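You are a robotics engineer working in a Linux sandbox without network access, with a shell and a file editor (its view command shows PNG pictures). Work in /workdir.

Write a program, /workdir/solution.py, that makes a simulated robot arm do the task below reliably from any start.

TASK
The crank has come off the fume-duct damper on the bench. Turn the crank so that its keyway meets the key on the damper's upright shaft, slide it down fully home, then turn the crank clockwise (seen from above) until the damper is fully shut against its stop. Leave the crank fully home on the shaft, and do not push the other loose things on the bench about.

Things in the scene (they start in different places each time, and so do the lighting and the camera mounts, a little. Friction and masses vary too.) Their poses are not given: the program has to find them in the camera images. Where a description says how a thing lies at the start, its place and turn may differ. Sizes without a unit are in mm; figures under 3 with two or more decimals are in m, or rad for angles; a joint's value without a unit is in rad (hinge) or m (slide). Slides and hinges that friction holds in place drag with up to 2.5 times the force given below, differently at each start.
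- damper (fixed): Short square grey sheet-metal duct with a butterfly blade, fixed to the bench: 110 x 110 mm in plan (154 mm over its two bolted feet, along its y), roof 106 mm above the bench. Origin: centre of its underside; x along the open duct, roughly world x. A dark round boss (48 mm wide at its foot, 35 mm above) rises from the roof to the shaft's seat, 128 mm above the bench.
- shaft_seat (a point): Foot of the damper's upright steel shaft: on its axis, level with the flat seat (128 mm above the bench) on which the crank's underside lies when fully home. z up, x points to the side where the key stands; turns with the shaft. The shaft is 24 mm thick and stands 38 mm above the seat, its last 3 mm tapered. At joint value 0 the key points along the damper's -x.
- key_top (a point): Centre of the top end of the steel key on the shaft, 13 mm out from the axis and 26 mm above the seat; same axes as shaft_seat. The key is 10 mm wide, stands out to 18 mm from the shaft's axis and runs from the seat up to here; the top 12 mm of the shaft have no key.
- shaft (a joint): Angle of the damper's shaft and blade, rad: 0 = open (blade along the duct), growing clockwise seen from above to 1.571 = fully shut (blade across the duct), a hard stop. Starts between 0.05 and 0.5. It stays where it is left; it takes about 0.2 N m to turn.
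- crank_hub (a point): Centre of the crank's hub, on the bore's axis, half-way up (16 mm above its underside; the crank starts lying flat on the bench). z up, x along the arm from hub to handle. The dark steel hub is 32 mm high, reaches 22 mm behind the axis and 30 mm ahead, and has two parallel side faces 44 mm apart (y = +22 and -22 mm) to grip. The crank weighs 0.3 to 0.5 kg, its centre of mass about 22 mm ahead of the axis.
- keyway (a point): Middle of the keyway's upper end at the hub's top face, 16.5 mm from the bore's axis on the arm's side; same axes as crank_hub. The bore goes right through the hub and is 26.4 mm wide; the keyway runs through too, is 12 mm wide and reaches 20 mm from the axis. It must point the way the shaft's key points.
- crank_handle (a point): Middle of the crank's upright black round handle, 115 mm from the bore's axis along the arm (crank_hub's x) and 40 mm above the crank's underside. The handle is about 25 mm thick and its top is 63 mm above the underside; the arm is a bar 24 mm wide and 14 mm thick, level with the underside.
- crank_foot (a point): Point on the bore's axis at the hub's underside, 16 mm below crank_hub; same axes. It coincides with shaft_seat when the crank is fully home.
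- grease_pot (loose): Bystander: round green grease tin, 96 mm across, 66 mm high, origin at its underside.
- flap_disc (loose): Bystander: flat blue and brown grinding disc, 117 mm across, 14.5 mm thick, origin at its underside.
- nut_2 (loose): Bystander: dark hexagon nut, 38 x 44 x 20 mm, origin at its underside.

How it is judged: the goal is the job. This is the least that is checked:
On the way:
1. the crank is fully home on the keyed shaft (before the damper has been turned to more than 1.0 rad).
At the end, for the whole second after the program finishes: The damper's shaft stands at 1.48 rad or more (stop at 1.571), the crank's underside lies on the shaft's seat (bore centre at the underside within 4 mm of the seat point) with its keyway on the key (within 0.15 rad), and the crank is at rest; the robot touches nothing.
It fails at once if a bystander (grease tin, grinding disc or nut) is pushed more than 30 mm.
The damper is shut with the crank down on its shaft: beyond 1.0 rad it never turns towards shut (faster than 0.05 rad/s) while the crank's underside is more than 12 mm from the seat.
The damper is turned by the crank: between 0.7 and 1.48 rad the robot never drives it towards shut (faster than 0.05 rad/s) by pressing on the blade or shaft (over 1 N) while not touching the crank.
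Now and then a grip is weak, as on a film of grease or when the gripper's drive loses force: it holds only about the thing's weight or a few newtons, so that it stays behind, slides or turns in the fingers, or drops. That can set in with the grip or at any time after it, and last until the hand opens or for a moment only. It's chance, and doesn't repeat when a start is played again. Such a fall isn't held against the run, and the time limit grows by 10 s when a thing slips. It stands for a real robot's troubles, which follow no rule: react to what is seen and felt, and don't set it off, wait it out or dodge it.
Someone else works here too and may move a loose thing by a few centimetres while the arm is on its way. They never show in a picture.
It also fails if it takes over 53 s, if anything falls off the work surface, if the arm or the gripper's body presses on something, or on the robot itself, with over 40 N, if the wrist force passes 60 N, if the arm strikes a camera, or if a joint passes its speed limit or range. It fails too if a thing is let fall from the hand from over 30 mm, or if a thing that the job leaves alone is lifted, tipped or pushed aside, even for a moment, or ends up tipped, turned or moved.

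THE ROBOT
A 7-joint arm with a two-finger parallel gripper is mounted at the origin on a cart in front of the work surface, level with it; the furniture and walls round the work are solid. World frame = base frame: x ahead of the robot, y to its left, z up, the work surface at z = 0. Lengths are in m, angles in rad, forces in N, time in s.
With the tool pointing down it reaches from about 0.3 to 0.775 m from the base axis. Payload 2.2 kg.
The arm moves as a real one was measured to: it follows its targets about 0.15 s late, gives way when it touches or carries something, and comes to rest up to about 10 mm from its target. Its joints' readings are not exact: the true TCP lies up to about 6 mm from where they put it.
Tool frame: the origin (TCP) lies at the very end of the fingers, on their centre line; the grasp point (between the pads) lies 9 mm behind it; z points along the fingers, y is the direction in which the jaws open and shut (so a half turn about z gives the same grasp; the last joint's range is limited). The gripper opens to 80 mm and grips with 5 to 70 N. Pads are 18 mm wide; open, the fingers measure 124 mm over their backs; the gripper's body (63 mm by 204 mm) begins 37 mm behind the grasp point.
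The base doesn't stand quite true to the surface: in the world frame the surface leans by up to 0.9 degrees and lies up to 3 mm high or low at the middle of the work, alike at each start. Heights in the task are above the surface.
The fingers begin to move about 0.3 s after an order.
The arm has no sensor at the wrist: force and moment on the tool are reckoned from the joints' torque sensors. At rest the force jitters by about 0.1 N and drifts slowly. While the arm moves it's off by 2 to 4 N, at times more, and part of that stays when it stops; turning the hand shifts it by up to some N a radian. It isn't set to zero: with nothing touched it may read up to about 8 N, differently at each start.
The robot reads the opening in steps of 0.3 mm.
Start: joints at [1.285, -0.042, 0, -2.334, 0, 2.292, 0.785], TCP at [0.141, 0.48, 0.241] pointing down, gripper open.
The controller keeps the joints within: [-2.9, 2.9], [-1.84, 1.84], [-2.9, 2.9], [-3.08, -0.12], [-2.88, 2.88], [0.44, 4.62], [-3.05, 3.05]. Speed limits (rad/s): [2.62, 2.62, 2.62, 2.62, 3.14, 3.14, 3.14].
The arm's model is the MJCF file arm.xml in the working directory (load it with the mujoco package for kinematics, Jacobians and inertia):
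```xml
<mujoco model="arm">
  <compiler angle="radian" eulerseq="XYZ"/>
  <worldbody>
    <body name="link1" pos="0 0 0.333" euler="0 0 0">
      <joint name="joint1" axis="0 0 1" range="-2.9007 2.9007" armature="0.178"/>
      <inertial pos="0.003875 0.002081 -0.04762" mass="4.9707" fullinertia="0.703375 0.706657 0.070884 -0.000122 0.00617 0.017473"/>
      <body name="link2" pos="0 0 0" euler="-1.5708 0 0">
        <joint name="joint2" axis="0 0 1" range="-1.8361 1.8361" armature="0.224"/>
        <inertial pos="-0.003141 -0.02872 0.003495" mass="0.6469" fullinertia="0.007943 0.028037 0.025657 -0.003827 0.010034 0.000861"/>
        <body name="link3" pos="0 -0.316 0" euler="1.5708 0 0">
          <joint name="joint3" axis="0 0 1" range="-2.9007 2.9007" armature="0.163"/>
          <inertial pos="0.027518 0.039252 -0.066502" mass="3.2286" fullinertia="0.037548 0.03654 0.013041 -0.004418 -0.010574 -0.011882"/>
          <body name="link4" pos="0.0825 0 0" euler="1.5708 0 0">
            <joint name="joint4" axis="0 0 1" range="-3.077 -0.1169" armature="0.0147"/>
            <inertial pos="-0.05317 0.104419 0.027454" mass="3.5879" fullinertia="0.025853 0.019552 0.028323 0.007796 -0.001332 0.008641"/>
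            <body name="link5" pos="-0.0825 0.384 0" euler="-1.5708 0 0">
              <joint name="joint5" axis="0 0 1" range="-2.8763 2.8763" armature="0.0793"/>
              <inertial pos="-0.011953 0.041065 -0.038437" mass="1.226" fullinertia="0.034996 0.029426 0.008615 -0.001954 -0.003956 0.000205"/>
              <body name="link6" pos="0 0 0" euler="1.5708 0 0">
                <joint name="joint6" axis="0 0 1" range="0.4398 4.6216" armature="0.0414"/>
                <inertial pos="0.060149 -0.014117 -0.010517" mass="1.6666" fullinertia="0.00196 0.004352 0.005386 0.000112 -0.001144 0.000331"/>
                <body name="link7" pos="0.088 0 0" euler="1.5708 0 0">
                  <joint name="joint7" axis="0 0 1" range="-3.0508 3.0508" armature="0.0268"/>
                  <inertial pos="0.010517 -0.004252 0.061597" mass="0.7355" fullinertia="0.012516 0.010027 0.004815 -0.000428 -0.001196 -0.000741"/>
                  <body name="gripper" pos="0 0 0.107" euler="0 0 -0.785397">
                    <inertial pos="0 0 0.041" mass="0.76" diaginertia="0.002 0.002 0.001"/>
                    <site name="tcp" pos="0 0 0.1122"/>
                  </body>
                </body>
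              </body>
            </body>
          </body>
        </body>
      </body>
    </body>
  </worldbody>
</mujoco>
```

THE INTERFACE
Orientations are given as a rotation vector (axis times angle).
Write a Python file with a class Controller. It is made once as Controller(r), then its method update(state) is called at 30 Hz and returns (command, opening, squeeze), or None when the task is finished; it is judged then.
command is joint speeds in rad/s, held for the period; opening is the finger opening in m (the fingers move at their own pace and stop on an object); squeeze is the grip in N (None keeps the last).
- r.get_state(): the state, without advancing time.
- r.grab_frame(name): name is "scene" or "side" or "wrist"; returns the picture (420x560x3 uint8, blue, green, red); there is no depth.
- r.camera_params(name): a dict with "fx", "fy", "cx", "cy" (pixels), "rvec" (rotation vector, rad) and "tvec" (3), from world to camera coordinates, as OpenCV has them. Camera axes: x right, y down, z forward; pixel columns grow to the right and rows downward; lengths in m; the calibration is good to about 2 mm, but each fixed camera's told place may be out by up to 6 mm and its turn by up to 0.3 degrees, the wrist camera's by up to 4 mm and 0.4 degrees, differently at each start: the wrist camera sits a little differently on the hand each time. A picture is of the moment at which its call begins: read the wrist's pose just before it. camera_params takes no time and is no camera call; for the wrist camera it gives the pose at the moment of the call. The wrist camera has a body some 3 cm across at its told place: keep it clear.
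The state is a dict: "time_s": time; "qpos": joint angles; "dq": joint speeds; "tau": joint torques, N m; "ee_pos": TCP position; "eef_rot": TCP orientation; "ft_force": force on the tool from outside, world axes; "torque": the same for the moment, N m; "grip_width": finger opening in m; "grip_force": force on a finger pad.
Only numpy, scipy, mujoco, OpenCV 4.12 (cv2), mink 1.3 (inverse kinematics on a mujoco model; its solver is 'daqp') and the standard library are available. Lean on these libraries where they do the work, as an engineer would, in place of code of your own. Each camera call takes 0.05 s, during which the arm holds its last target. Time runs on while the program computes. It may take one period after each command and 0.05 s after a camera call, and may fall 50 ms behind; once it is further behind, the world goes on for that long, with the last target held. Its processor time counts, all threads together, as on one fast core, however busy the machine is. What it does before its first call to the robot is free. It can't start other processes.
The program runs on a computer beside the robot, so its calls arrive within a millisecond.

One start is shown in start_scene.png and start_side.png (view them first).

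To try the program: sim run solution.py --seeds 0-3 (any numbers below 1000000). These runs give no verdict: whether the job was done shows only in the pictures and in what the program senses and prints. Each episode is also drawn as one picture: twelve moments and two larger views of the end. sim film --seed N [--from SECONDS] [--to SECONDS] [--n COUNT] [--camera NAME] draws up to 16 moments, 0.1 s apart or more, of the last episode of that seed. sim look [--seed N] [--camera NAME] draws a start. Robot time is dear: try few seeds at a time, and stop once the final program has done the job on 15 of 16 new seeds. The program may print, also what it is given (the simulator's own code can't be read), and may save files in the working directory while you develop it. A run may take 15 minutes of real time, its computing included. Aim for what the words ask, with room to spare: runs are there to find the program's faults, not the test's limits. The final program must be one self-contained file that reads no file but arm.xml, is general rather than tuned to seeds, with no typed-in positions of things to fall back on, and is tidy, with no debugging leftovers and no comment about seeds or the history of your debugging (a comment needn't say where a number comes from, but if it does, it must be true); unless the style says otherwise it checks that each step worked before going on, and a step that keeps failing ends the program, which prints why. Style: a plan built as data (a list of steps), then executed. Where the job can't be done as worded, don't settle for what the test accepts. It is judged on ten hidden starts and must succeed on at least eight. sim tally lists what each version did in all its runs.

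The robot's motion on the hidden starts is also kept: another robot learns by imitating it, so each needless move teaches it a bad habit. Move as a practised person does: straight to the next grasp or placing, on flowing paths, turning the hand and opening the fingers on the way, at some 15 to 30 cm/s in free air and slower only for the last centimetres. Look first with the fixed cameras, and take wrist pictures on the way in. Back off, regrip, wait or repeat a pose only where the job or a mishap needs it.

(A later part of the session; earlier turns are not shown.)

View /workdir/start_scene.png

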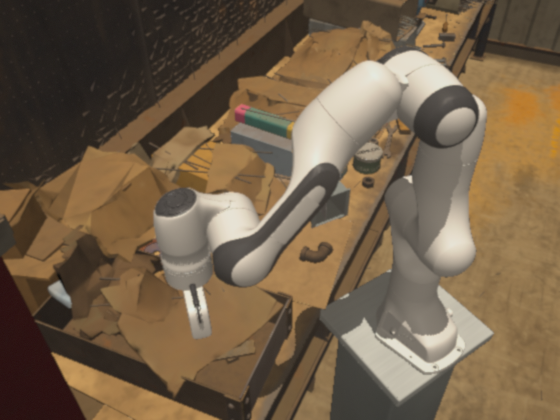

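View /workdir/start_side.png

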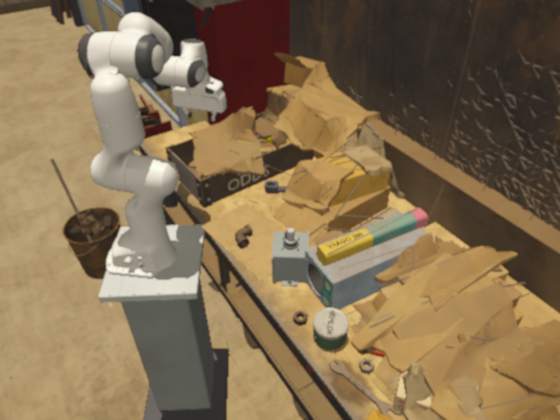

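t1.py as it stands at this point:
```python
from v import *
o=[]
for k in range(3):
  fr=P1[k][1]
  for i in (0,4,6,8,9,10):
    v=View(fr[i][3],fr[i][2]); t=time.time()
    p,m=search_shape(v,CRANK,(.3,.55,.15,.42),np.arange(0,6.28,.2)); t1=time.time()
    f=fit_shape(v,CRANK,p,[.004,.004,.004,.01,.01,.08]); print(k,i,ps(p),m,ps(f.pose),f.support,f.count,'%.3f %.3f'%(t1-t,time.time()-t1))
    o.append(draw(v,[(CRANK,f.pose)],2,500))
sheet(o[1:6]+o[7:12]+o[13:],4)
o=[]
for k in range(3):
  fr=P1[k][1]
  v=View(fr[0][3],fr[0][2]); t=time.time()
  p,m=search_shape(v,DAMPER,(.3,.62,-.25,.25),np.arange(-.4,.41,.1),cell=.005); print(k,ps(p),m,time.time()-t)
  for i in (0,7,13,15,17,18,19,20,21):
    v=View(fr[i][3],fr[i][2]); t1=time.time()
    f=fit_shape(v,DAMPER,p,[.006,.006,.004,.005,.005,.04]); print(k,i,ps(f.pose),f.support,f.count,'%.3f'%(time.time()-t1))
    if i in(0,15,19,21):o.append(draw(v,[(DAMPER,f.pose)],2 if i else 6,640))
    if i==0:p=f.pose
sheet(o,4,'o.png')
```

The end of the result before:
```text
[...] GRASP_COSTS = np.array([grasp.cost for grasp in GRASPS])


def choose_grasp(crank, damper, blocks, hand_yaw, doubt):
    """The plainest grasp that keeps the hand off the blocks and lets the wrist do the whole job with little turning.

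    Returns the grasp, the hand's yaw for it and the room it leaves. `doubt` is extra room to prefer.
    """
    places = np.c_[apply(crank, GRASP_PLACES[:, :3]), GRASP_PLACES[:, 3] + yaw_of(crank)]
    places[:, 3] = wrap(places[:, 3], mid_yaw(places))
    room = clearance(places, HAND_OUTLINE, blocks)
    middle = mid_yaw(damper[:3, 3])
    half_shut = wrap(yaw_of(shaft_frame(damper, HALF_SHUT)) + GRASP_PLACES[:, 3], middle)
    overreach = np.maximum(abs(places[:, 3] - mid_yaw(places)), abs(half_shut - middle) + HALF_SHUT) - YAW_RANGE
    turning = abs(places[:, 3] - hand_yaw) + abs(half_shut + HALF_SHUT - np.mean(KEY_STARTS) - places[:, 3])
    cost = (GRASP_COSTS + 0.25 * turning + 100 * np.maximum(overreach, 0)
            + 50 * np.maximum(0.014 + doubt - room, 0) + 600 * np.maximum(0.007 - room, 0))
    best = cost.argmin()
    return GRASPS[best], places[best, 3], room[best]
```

```bash
cd /workdir && cat inj.py devtail.py && sim run dev.py --seeds 14
```

```text
import sys
body={
'key':'''
_ka=Job.key_angle.fget
Job.key_angle=property(lambda s:_ka(s)+(.27 if _ka(s)<.27 else -.27))
_wd=Job.watch_damper
def _w(s,v):
    if s.damper_seen: s.damper=s.damper@frame((-.0035,-.003,0))
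    _wd(s,v)
    if s.damper_seen: s.damper=s.damper@frame((.0035,.003,0))
Job.watch_damper=_w
''',
'drop':'''
def _i(s,o,ph,st):
    if o is not None and not s.k and %s: s.k=st['time_s']; print('inject',s.k)
    if o is not None and s.k and st['time_s']<s.k+%s and s.arm.opening==0: return o[0],s.job.held_width+.003,70
    return o
Controller.inject=_i
''','weak':'''
def _i(s,o,ph,st):
    if o is not None and not s.k and %s: s.k=st['time_s']; print('inject',s.k)
    if s.k>0 and s.arm.opening>0: s.k=-1
    if o is not None and s.k>0: return o[0],o[1],5
    return o
Controller.inject=_i
'''}[sys.argv[2]]
open(sys.argv[1],'w').write(open('dev.py').read()+(body%tuple(sys.argv[3:]) if sys.argv[3:] else body))


import pickle as _pk, time as _time, traceback as _tb
_Base=Controller
_fits=[]
_fit=fit_shape
def fit_shape(view,shape,guess,spread):
    f=_fit(view,shape,guess,spread)
    nm=[k for k in('CRANK','DAMPER','FINGERTIPS') if globals()[k] is shape][0]
    _fits.append(dict(n=len(_Rec.frames)-1,shape=nm,guess=guess,spread=spread,pose=f.pose,support=f.support,count=f.count,cam=view.from_world,way=[([k for k in('CRANK','DAMPER','FINGER') if globals()[k] is s][0],p) for s,p in view.in_the_way]))
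    return f
class _Rec:
    frames=[]
    def __init__(s,r): s.r=r
    def get_state(s): return s.r.get_state()
    def camera_params(s,n): return s.r.camera_params(n)
    def grab_frame(s,n):
        st,p=s.r.get_state(),s.r.camera_params(n); im=s.r.grab_frame(n); s.frames.append((n,st,p,im)); return im
class Controller(_Base):
    def __init__(s,r):
        _Rec.frames.clear();_fits.clear();super().__init__(_Rec(r)); s.log=[]; s.file=f'd/r_{_time.time():.3f}.pkl'; s.g=None; s.k=0
    def inject(s,o,ph,st): return o
    def update(s,st):
        t=_time.process_time()
        try: o=super().update(st)
        except Exception: print(_tb.format_exc()); o=None
        a,j=s.arm,s.job
        g=s.progress;names=[]
        while g is not None and hasattr(g,'gi_yieldfrom'): names.append(g.__name__); g=g.gi_yieldfrom
        if j.grasp is not s.g: s.g=j.grasp; print('   %.1f'%a.time,'grip',GRIPS.index(j.grasp.grip),coordinates(j.grasp.open_hand)[:4].round(3),'w %.4f room %.4f'%(j.grasp.width,j.grasp_room),coordinates(j.crank)[:4].round(3))
        o=s.inject(o,names[-1],st)
        s.log.append(dict(st=st,target=a.target.copy(),actual=a.actual,short=a.shortfall,trim=a.trim,ph=names[-1],held=j.held,damper=j.damper,crank=j.crank,votes=j.key_votes.copy(),key=j.key_angle,cpu=_time.process_time()-t,cmd=o))
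        if o is None or (len(s.log)%300==0 and st['time_s']>20): _pk.dump((s.log,_Rec.frames,_fits),open(s.file,'wb'))
        if o is None:
            print(s.file, 'mount %.2f'%j.mount_support,(j.mount_fix[:3,3]*1e3).round(1),'key %.3f ptp %.0f'%(j.key_angle,np.ptp(j.key_votes)),'end',(j.over_seat(j.crank)*1e3).round(1),'%.3f'%j.crank_angle(j.crank),'max %.3f'%max([wrap(np.pi-yaw_of(inv(l['damper'])@pose_at(l['actual'])@l['held'])) for l in s.log if l['ph'] in('turn','ease_back')] or [0]),'feel',sum(l['ph']=='feel' for l in s.log))
        return o
seed 14: ran (11.72 s, 0.09 s of it while the program computed)
  peaks (forces smoothed over 0.04 s; joint_speed as a share of its limit): {'wrist_N': 12.01, 'joint_speed': 0.55}
  printed:
      0.2 s  done: look over the bench
       0.2 grip 2 [ 0.004  0.     0.019 -1.571] w 0.0520 room 0.0323 [ 0.41   0.286 -0.007  1.118]
      3.0 s  done: reach for the crank
      3.7 s  done: grip the hub
      7.5 s  done: carry the crank to the shaft
      8.8 s  done: slide the crank home
      9.9 s  could not turn the damper shut: something blocks the blade at about 0.50 rad
    Giving up: could not turn the damper shut: something blocks the blade at about 0.50 rad
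    d/r_1799225257.928.pkl mount 0.95 [ 2.7 -0.  -1.1] key 0.327 ptp 45 end [-0.6 -1.7  0.3] 0.653 max 0.670 feel 0
seed 14 drawn, picture: /workdir/pics/film_25_14.png
1 run
```

```bash
cd /workdir && python inj.py t1.py drop "ph=='carry' and s.arm.actual[1]<0.16" 0.6 && sim run t1.py --seeds 61; python inj.py t2.py weak "ph=='carry' and s.arm.actual[2]>0.1" && sim run t2.py --seeds 62
```

```text
seed 61: ran (19.38 s, 0.1 s of it while the program computed)
  peaks (forces smoothed over 0.04 s; joint_speed as a share of its limit): {'wrist_N': 7.88, 'joint_speed': 0.65}; upsets: ['crank was moved 24 mm at 1.5 s']
  printed:
      0.2 s  done: look over the bench
       1.1 grip 0 [ 0.011  0.     0.015 -0.12 ] w 0.0464 room 0.0111 [ 0.392  0.246 -0.006  0.299]
      3.2 s  done: reach for the crank
      4.0 s  done: grip the hub
    inject 5.6167
      6.7 s  could not carry the crank to the shaft: the crank slipped out of the fingers
       7.6 grip 0 [0.019 0.    0.015 0.   ] w 0.0440 room 0.0159 [ 0.393  0.045 -0.002  1.981]
      9.5 s  done: reach for the crank
     10.3 s  done: grip the hub
     12.8 s  done: carry the crank to the shaft
     14.2 s  done: slide the crank home
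     16.5 s  done: turn the damper shut
     16.9 s  done: centre the keyway on the key
     18.0 s  done: let go and withdraw
    The damper is shut. The crank's foot is 1.8 mm from the seat and its keyway points to 1.63 rad, as the camera sees it.
    d/r_1799225303.210.pkl mount 0.99 [ 2.6 -3.   0.3] key 0.251 ptp 97 end [ 0.3 -1.6  0.8] 1.626 max 1.808 feel 0
seed 61 drawn, picture: /workdir/pics/film_26_61.png
1 run
seed 62: ran (4.15 s, 0.48 s of it while the program computed)
  peaks (forces smoothed over 0.04 s; joint_speed as a share of its limit): {'wrist_N': 1.65, 'joint_speed': 0.5}; upsets: ['crank was moved 25 mm at 1.4 s']
  printed:
      0.2 s  done: look over the bench
       0.2 grip 2 [ 0.012  0.003  0.019 -1.211] w 0.0569 room -0.0243 [ 0.436  0.39  -0.008 -2.347]
      1.9 s  could not reach for the crank: there is no room for the hand beside the crank
      2.2 s  could not reach for the crank: there is no room for the hand beside the crank
      2.5 s  could not reach for the crank: there is no room for the hand beside the crank
    Giving up: could not reach for the crank: there is no room for the hand beside the crank
    d/r_1799225345.547.pkl mount 0.96 [ 3.1 -2.  -1.7] key 0.275 ptp 0 end [ -66.1  439.2 -126.3] -0.814 max 0.000 feel 0
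seed 62 drawn, picture: /workdir/pics/film_27_62.png
1 run
```

```bash
cd /workdir && python show.py p -1 0 5 6; cat show.py
```

View /workdir/m.png

View /workdir/pics/film_27_62.png

```text
0 0.00 DAMPER [ 0.4365 -0.0528  0.126  -0.1208  0.0008 -0.0148] 0.93 448
0 0.00 CRANK [ 0.4361  0.3902 -0.0079 -2.3471  0.0185  0.0126] 0.86 336
2 1.07 FINGERTIPS [-0.0002  0.      0.0001 -0.0023 -0.0001 -0.0019] 0.96 119
2 1.07 CRANK [ 0.4429  0.3919 -0.0068 -2.3297  0.0131  0.0094] 0.10 339
2 1.07 CRANK [ 0.4939  0.4031 -0.0084 -2.3492  0.0132  0.0135] 0.13 249
5 1.92 CRANK [ 0.4238  0.3894 -0.0074 -2.4449  0.0073  0.014 ] 0.62 321
7 2.08 CRANK [ 0.5567  0.4038 -0.0081  2.0296 -0.012   0.0116] 0.38 337
10 2.39 CRANK [ 0.5561  0.4032 -0.0081  2.0171 -0.0115  0.0109] 0.39 338
13 2.70 CRANK [ 0.4702  0.4093 -0.0082 -0.2169  0.0002 -0.0075] 0.41 323
from v import *
import sys
def load(k): return pickle.load(open(sorted(glob.glob('d/r_*'))[int(k)],'rb'))
def pics(k,t0,t1,n=16,f='m.png',pr=True):
    log,fr,fits=load(k);ims=[]
    idx=[i for i,x in enumerate(fr) if t0<=x[1]['time_s']<=t1]
    if len(idx)>n: idx=[idx[int(j)] for j in np.linspace(0,len(idx)-1,n)]
    for i in idx:
        v=View(fr[i][3],fr[i][2]);im=gam(fr[i][3]).copy();last={}
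        for g in fits:
            if g['n']==i:
                if pr:print(i,'%.2f'%fr[i][1]['time_s'],g['shape'],ps(g['pose']),'%.2f'%g['support'],g['count'])
                if g['shape'] not in last or g['support']>last[g['shape']]['support']:last[g['shape']]=g
        txt='%.2f'%fr[i][1]['time_s']
        for nm,g in last.items():
            v.from_world=g['cam'];v.in_the_way=[(globals()[a],b) for a,b in g['way']]
            p,a,o=v.edges(globals()[nm],g['pose'])
            for uv in v.project(p,g['pose']): cv2.circle(im,tuple(np.int32(uv*8)),7,(0,0,255) if nm=='CRANK' else (0,200,0),-1,cv2.LINE_AA,3)
            txt+=' %s %.2f'%(nm[0],g['support'])
        cv2.putText(im,txt,(4,20),0,.7,(255,0,0),2);ims.append(im)
    sheet(ims,4,f)
def trace(k,t0,t1,e=2):
    log,fr,fits=load(k)
    for l in [l for l in log if t0<=l['st']['time_s']<=t1][::e]:
        s=l['st'];x=''
        if l['held'] is not None:
            c=inv(l['damper'])@pose_at(l['actual'])@l['held'];x='seat %s a %.3f key %.2f'%((c[:3,3]*1e3).round(1),wrap(np.pi-yaw_of(c)),l['key'])
        print('%.2f %-8s'%(s['time_s'],l['ph'][:8]),l['actual'][:4].round(3),'sh',(l['short']*1e3).round().astype(int),'F',s['ft_force'].round().astype(int),'Mz %.2f w %.1f g %.0f'%(s['torque'][2],s['grip_width']*1e3,s['grip_force']),x)
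if __name__=='__main__':
    a=sys.argv
    if a[1]=='p': pics(a[2],float(a[3]),float(a[4]),*map(int,a[5:]))
    else: trace(a[2],float(a[3]),float(a[4]),*map(int,a[5:]))
```

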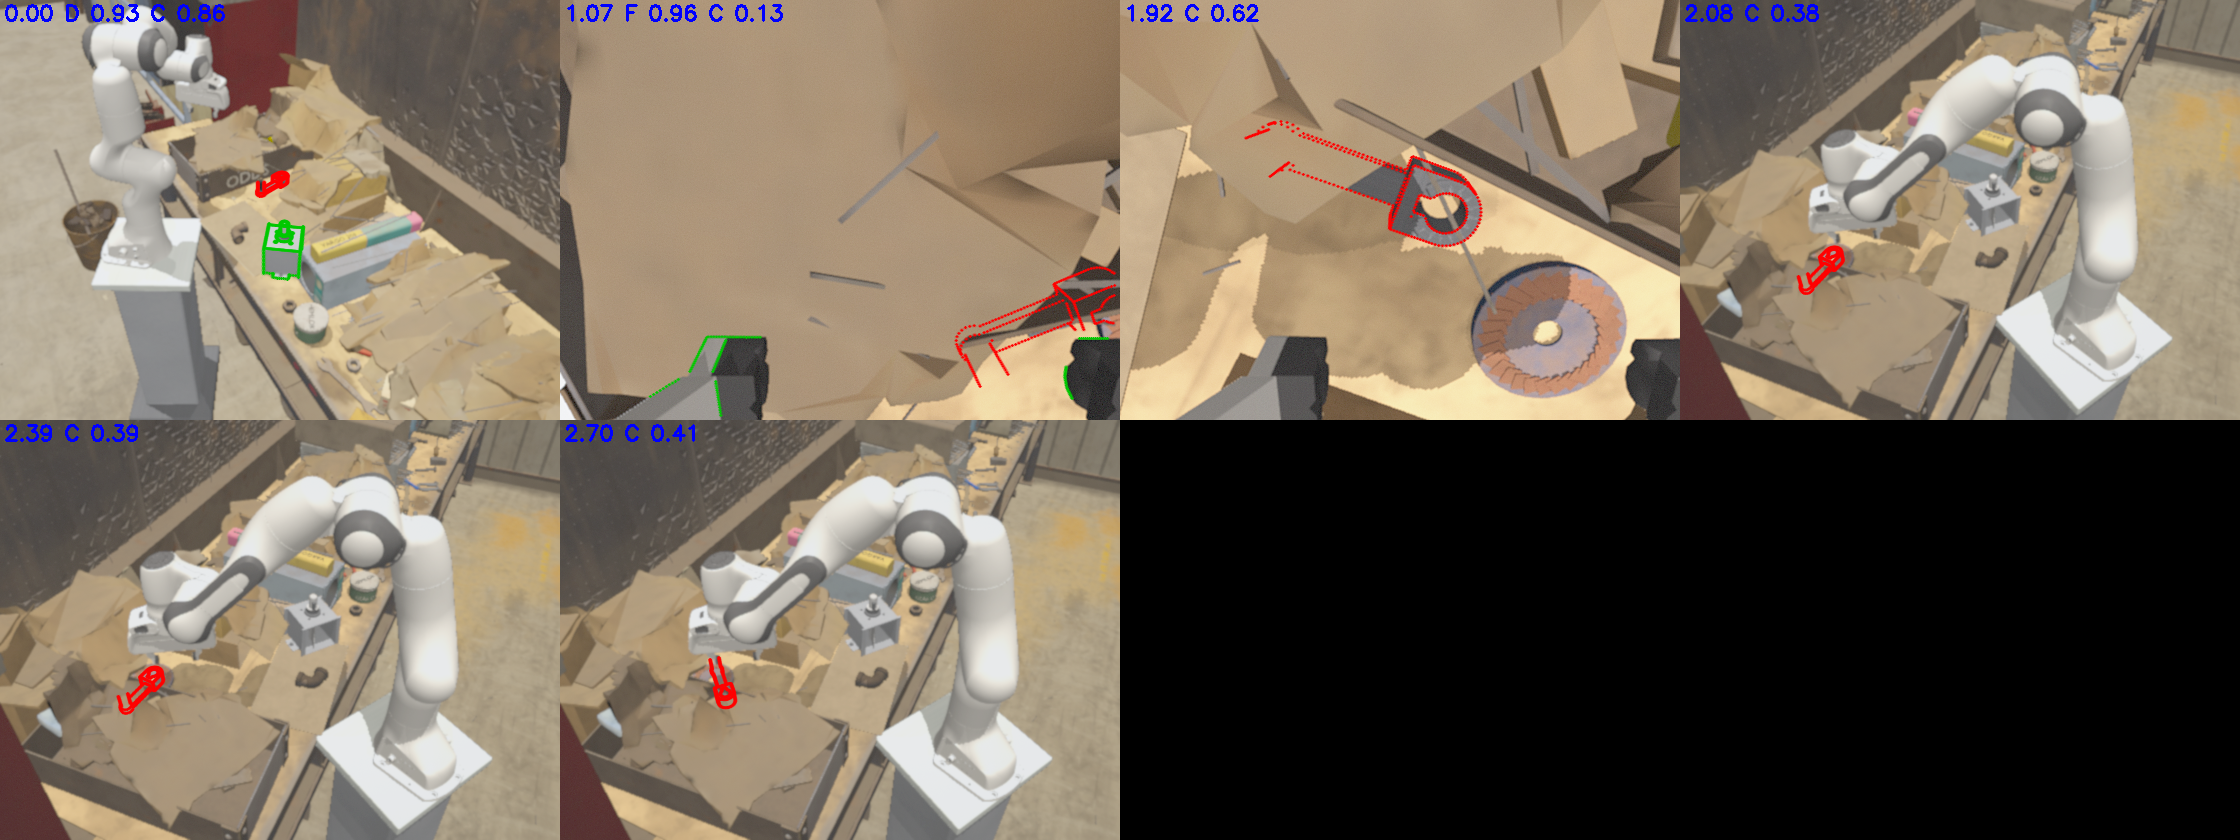

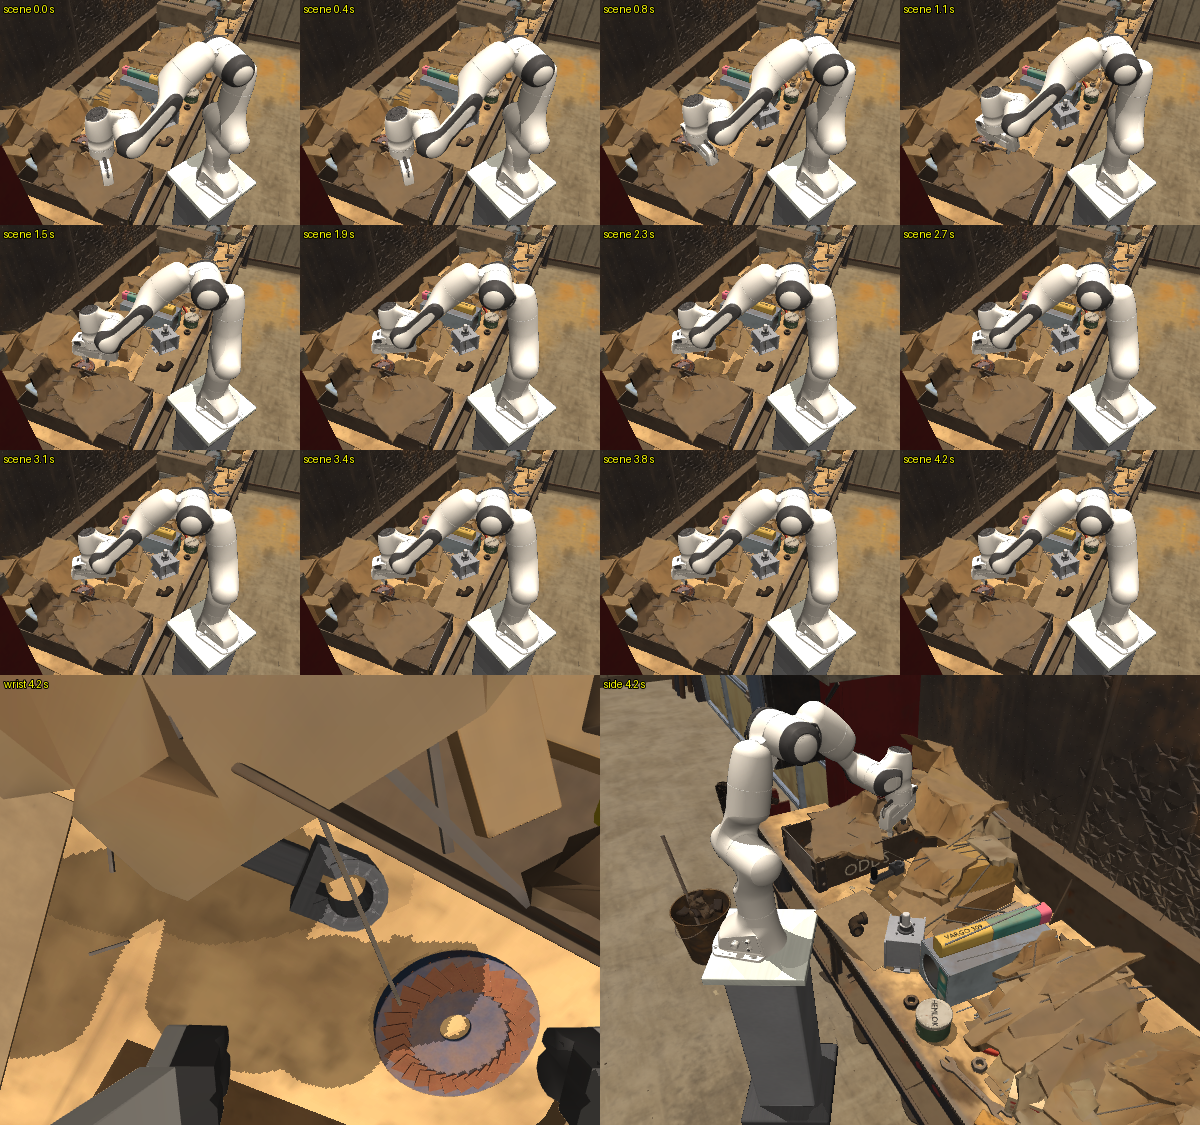

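```bash
cd /workdir && ls; ls pics | head -30; ls d | wc -l; cat v.py
```

```text
arm.xml
d
dev.py
devtail.py
i1.py
i2.py
i3.py
i4.py
inj.py
m.png
m0.png
m1.png
m2.png
mc.py
mk.sh
o.png
opt.py
pics
probe0.py
probe1.py
probe2.py
probe3.py
show.py
sid.py
solution.py
src
st.py
start_scene.png
start_side.png
sub.py
sur.py
t1.py
t10.py
t2.py
t3.py
t4.py
t5.py
t6.py
t7.py
t8.py
t9.py
u.py
v.py
film_12_1.png
film_12_2.png
film_12_3.png
film_13_5.png
film_14_7.png
film_15_10.png
film_16_20.png
film_20_22.png
film_20_31.png
film_20_42.png
film_20_53.png
film_21_59.png
film_22_12.png
film_23_14.png
film_24_14.png
film_25_14.png
film_26_61.png
film_27_62.png
film_5_0.png
film_5_1.png
film_5_2.png
film_6_1.png
film_7_0.png
film_8_0.png
film_9_0.png
look_1.png
look_10.png
look_11.png
look_12.png
look_13.png
28
from u import *
import time
exec(''.join(open(f).read() for f in sorted(glob.glob('src/*.py'))))
def draw(view,items,s=2,crop=None):
    im=cv2.resize(gam(np.clip(view.image,0,255)),None,fx=s,fy=s,interpolation=2)
    for sh,po in items:
        p,a,o=view.edges(sh,po)
        for uv,oo in zip(view.project(p,po),o): cv2.circle(im,tuple(np.int32(((uv+.5)*s-.5)*8)),8,(0,0,255) if oo else (0,255,0),-1,cv2.LINE_AA,3)
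    if crop:
        c=np.clip(view.project(p,po).mean(0)*s if len(p) else [0,0],crop/2,[560*s-crop/2,420*s-crop/2]).astype(int); im=im[c[1]-crop//2:c[1]+crop//2,c[0]-crop//2:c[0]+crop//2]
    return im
def sheet(ims,n,f='m.png'):
    ims=list(ims)+[ims[0]*0]*(-len(ims)%n); cv2.imwrite(f,np.vstack([np.hstack(ims[i:i+n]) for i in range(0,len(ims),n)]))
def ps(p): return np.r_[p[:3,3],yaw_of(p),p[2,:2]]
```

```bash
cd /workdir && cat mc.py; cat sur.py; cat u.py; ls d; ls pics | grep -c look
```

```text
import numpy as np
rng=np.random.default_rng(0)
A=np.array([[.82,.572],[-.572,.82]])
def clear(P):
    q=P@A.T;s,n=q[...,0],q[...,1]
    a=.107-n; dx,dy=.481-s,n+.111
    b=np.where((dx>0)&(dy>0),np.hypot(dx,dy),np.maximum(dx,dy))
    return np.minimum(a,b).min(-1)
y=np.linspace(-.102,.102,35);w=.0316-.009*abs(y)/.102
body=np.r_[np.c_[w,y],np.c_[-w,y]];t=np.linspace(0,6.28,12);cam=np.c_[.068+.018*np.cos(t),.023+.018*np.sin(t)]
H=np.r_[body,cam]
def rot(a):return np.array([[np.cos(a),-np.sin(a)],[np.sin(a),np.cos(a)]])
res=[]
while len(res)<1500:
    c=rng.uniform(-np.pi,np.pi);Rc=rot(c);h=rng.uniform([.37,.25],[.46,.34])-.03*Rc[:,0]
    if clear(h+np.array([[0,0],[.06,0],[.115,0]])@Rc.T)<.025: continue
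    def best(turns,offs):
        b=-1
        for k in turns:
            yaw=(c+k*np.pi/2+1.55)%(2*np.pi)-1.55
            if yaw>4.35: continue
            for o in offs: b=max(b,clear(h+Rc@o+H@rot(yaw).T))
        return b
    res.append([best((0,2),[(.016,0)]),best((0,2),[(x,y) for x in(.008,.014,.02) for y in(-.012,0,.012)]),best((1,3),[(.004+x,0) for x in(-.009,0,.009)])])
r=np.array(res)
for m in(0,.005,.008,.012): print(m,(r>m).mean(0),(r.max(1)>m).mean())
res=[];bad=[]
while len(res)<1000:
    c=rng.uniform(-np.pi,np.pi);Rc=rot(c);h=rng.uniform([.37,.25],[.46,.34])-.03*Rc[:,0]
    ck=np.array([[0,0],[.06,0],[.115,0]])
    if clear(h+ck@Rc.T)<.025: continue
    def best(H,mis,lim=True):
        b=-1
        for k in range(4):
          offs=[(x,y) for x in(.008,.014,.02) for y in(-.011,0,.011)] if k%2==0 else [(.004+x,0) for x in(-.008,0,.008)]
          for m in mis:
            if m and clear(h+ck@rot(c+m).T)<.02: continue
            yaw=(c+m+k*np.pi/2+1.55)%(2*np.pi)-1.55
            if yaw>4.35 and lim: continue
            for o in offs: b=max(b,clear(h+Rc@o+H@rot(yaw).T))
        return b
    res.append([best(H,[0]),best(H,[0],False),best(body,[0]),best(H,[-.2,0,.2]),best(H,[-.35,0,.35])])
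    if res[-1][0]<.003: bad.append([*(A@h),c,*res[-1]])
r=np.array(res)
for m in(0,.005,.008,.012): print(m,(r>m).mean(0))
np.set_printoptions(precision=3,suppress=True);print(np.array(sorted(bad,key=lambda b:b[2]))[::3])
from v import *
import v as V
x=np.load('d/dyn.npy');m=mujoco.MjModel.from_xml_path('arm.xml');m.opt.gravity[:]=0;m.opt.timestep=1/360;J=np.zeros((6,7))
Kq=x[:7];m.dof_frictionloss[:]=x[14:21];m.dof_damping[:]=x[7:14];m.dof_solimp[:,:2]=.999;Kx=np.repeat(x[21:23],3);Dx=np.repeat(x[23:25],3)
def run(verbose=False):
    d=mujoco.MjData(m);d.qpos[:]=[1.285,-.042,0,-2.334,0,2.292,.785];u=d.qpos.copy();buf=deque([u.copy()]*27,maxlen=27);a=Arm();W=[0]
    def adv(vel,n):
        for _ in range(n):
            u[:]+=vel/360;buf.append(u.copy());mujoco.mj_step1(m,d);mujoco.mj_jac(m,d,J[:3],J[3:],d.xpos[-1],m.nbody-1);e=buf[0]-d.qpos
            d.qfrc_applied[:]=Kq*e+J.T@(Kx*(J@e)-Dx*(J@d.qvel))+d.qfrc_bias-J[2]*W[0];mujoco.mj_step2(m,d)
    out=[];jerk=[];pv=0
    for g,T,w,sk in [((.42,.27,.15,2.5),2,0,1),((.42,.27,.01,2.5),1.5,0,0),((.42,.27,.22,2.5),1,4,1),((.40,-.04,.22,1.3),1.7,4,1),((.44,-.08,.19,1.35),.9,4,1),((.44,-.08,.15,1.35),1,4,2)]:
        g=np.array([*g,0,0]);W[0]=w;E=[];S=[]
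        for i in range(int(T/DT)):
            a.sense(dict(time_s=d.time,grip_width=.08,qpos=d.qpos.copy()))
            if i%7==6: adv(0,18)
            a.steer(g,[.04+2.2*(a.target[2]-g[2]),.29,.045][sk]);c=a.command(d.time)[0];adv(c,12);E.append(a.actual-g);S.append(a.shortfall);jerk.append(c-pv);pv=c
        E=np.array(E);S=np.array(S)
        if verbose:print((abs(S).max(0)*1e3).round(1),(E[-1]*1e3).round(1),(abs(E[8:,:2]).max(0)*1e3).round(1))
        out.append([np.sqrt((S[:,:3]**2).mean())*1e3,np.linalg.norm(E[-1,:2])*1e3,abs(E[-1,3:]).max()*1e3])
    return np.mean(out,0),np.std(jerk)
if __name__=='__main__':
  base=dict(DRAG=.004,FR=.8,VS=.012,TRIM_GAIN=4.,EVEN_LAG=.09,LAGS=(.1,.165,.23))
  print(run(True))
  for k,vs in dict(DRAG=(.0015,.01),FR=(0,.5,1),VS=(.005,.03),TRIM_GAIN=(0,1.5,2.5),EVEN_LAG=(.06,.12),LAGS=((.09,.15,.21),(.12,.18,.24),(.14,.18,.22))).items():
    for val in vs:
        V.__dict__.update({**base,k:val});print(k,val,run())
import cv2,numpy as np,pickle,glob
from scipy.spatial.transform import Rotation as R
np.set_printoptions(precision=4,suppress=True,linewidth=200)
P1=[pickle.load(open(f,'rb')) for f in sorted(glob.glob('d/p1*'))]
def Kof(p): return np.array([[p['fx'],0,p['cx']],[0,p['fy'],p['cy']],[0,0,1]])
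def ray(p,uv):
    Rm=R.from_rotvec(p['rvec']).as_matrix(); d=Rm.T@np.linalg.solve(Kof(p),[*uv,1]); return -Rm.T@p['tvec'],d/np.linalg.norm(d)
def tri(*obs):
    A=0;b=0
    for p,uv in obs:
        c,d=ray(p,uv);M=np.eye(3)-np.outer(d,d);A=A+M;b=b+M@c
    return np.linalg.solve(A,b)
def onz(p,uv,z):
    c,d=ray(p,uv);return c+d*(z-c[2])/d[2]
def ortho(f,c,z,half,res):
    p=f[2];g=np.arange(half,-half,-res);ys,xs=np.meshgrid(c[1]+g,c[0]+g)
    uv=cv2.projectPoints(np.c_[xs.ravel(),ys.ravel(),0*xs.ravel()+z],p['rvec'],p['tvec'],Kof(p),None)[0].reshape(*xs.shape,2).astype('f')
    return cv2.remap(f[3],uv,None,cv2.INTER_CUBIC)
def gam(i,g=.6): return (255*(i/255.)**g).astype('u1')
dyn.npy
p0_1799222859.172.pkl
p0_1799222859.207.pkl
p1_1799222986.144.pkl
p1_1799222986.265.pkl
p1_1799222988.549.pkl
p2_1799223132.342.pkl
p3.pkl
r_1799224205.578.pkl
r_1799224416.983.pkl
r_1799224478.890.pkl
r_1799224478.941.pkl
r_1799224479.078.pkl
r_1799224540.457.pkl
r_1799224571.847.pkl
r_1799224605.434.pkl
r_1799224631.615.pkl
r_1799224657.435.pkl
r_1799224657.452.pkl
r_1799224657.507.pkl
r_1799224657.636.pkl
r_1799224881.231.pkl
r_1799224920.545.pkl
r_1799225052.081.pkl
r_1799225257.928.pkl
r_1799225303.210.pkl
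r_1799225345.547.pkl
sides.pkl
72
```

```bash
cd /workdir && cat > mc2.py <<'E'
from v import *
import v as V
S=pickle.load(open('d/sides.pkl','rb'));print(type(S),len(S))
x=S[0] if isinstance(S,list) else list(S.items())[0]
print([getattr(a,'shape',a) for a in x] if not isinstance(x,dict) else x.keys())
E
python mc2.py; grep -l sides.pkl *.py
```

```text
<class 'tuple'> 2
mc2.py
t10.py
t5.py
Traceback (most recent call last):
  File "/workdir/mc2.py", line 4, in <module>
    x=S[0] if isinstance(S,list) else list(S.items())[0]
                                           ^^^^^^^
AttributeError: 'tuple' object has no attribute 'items'
```

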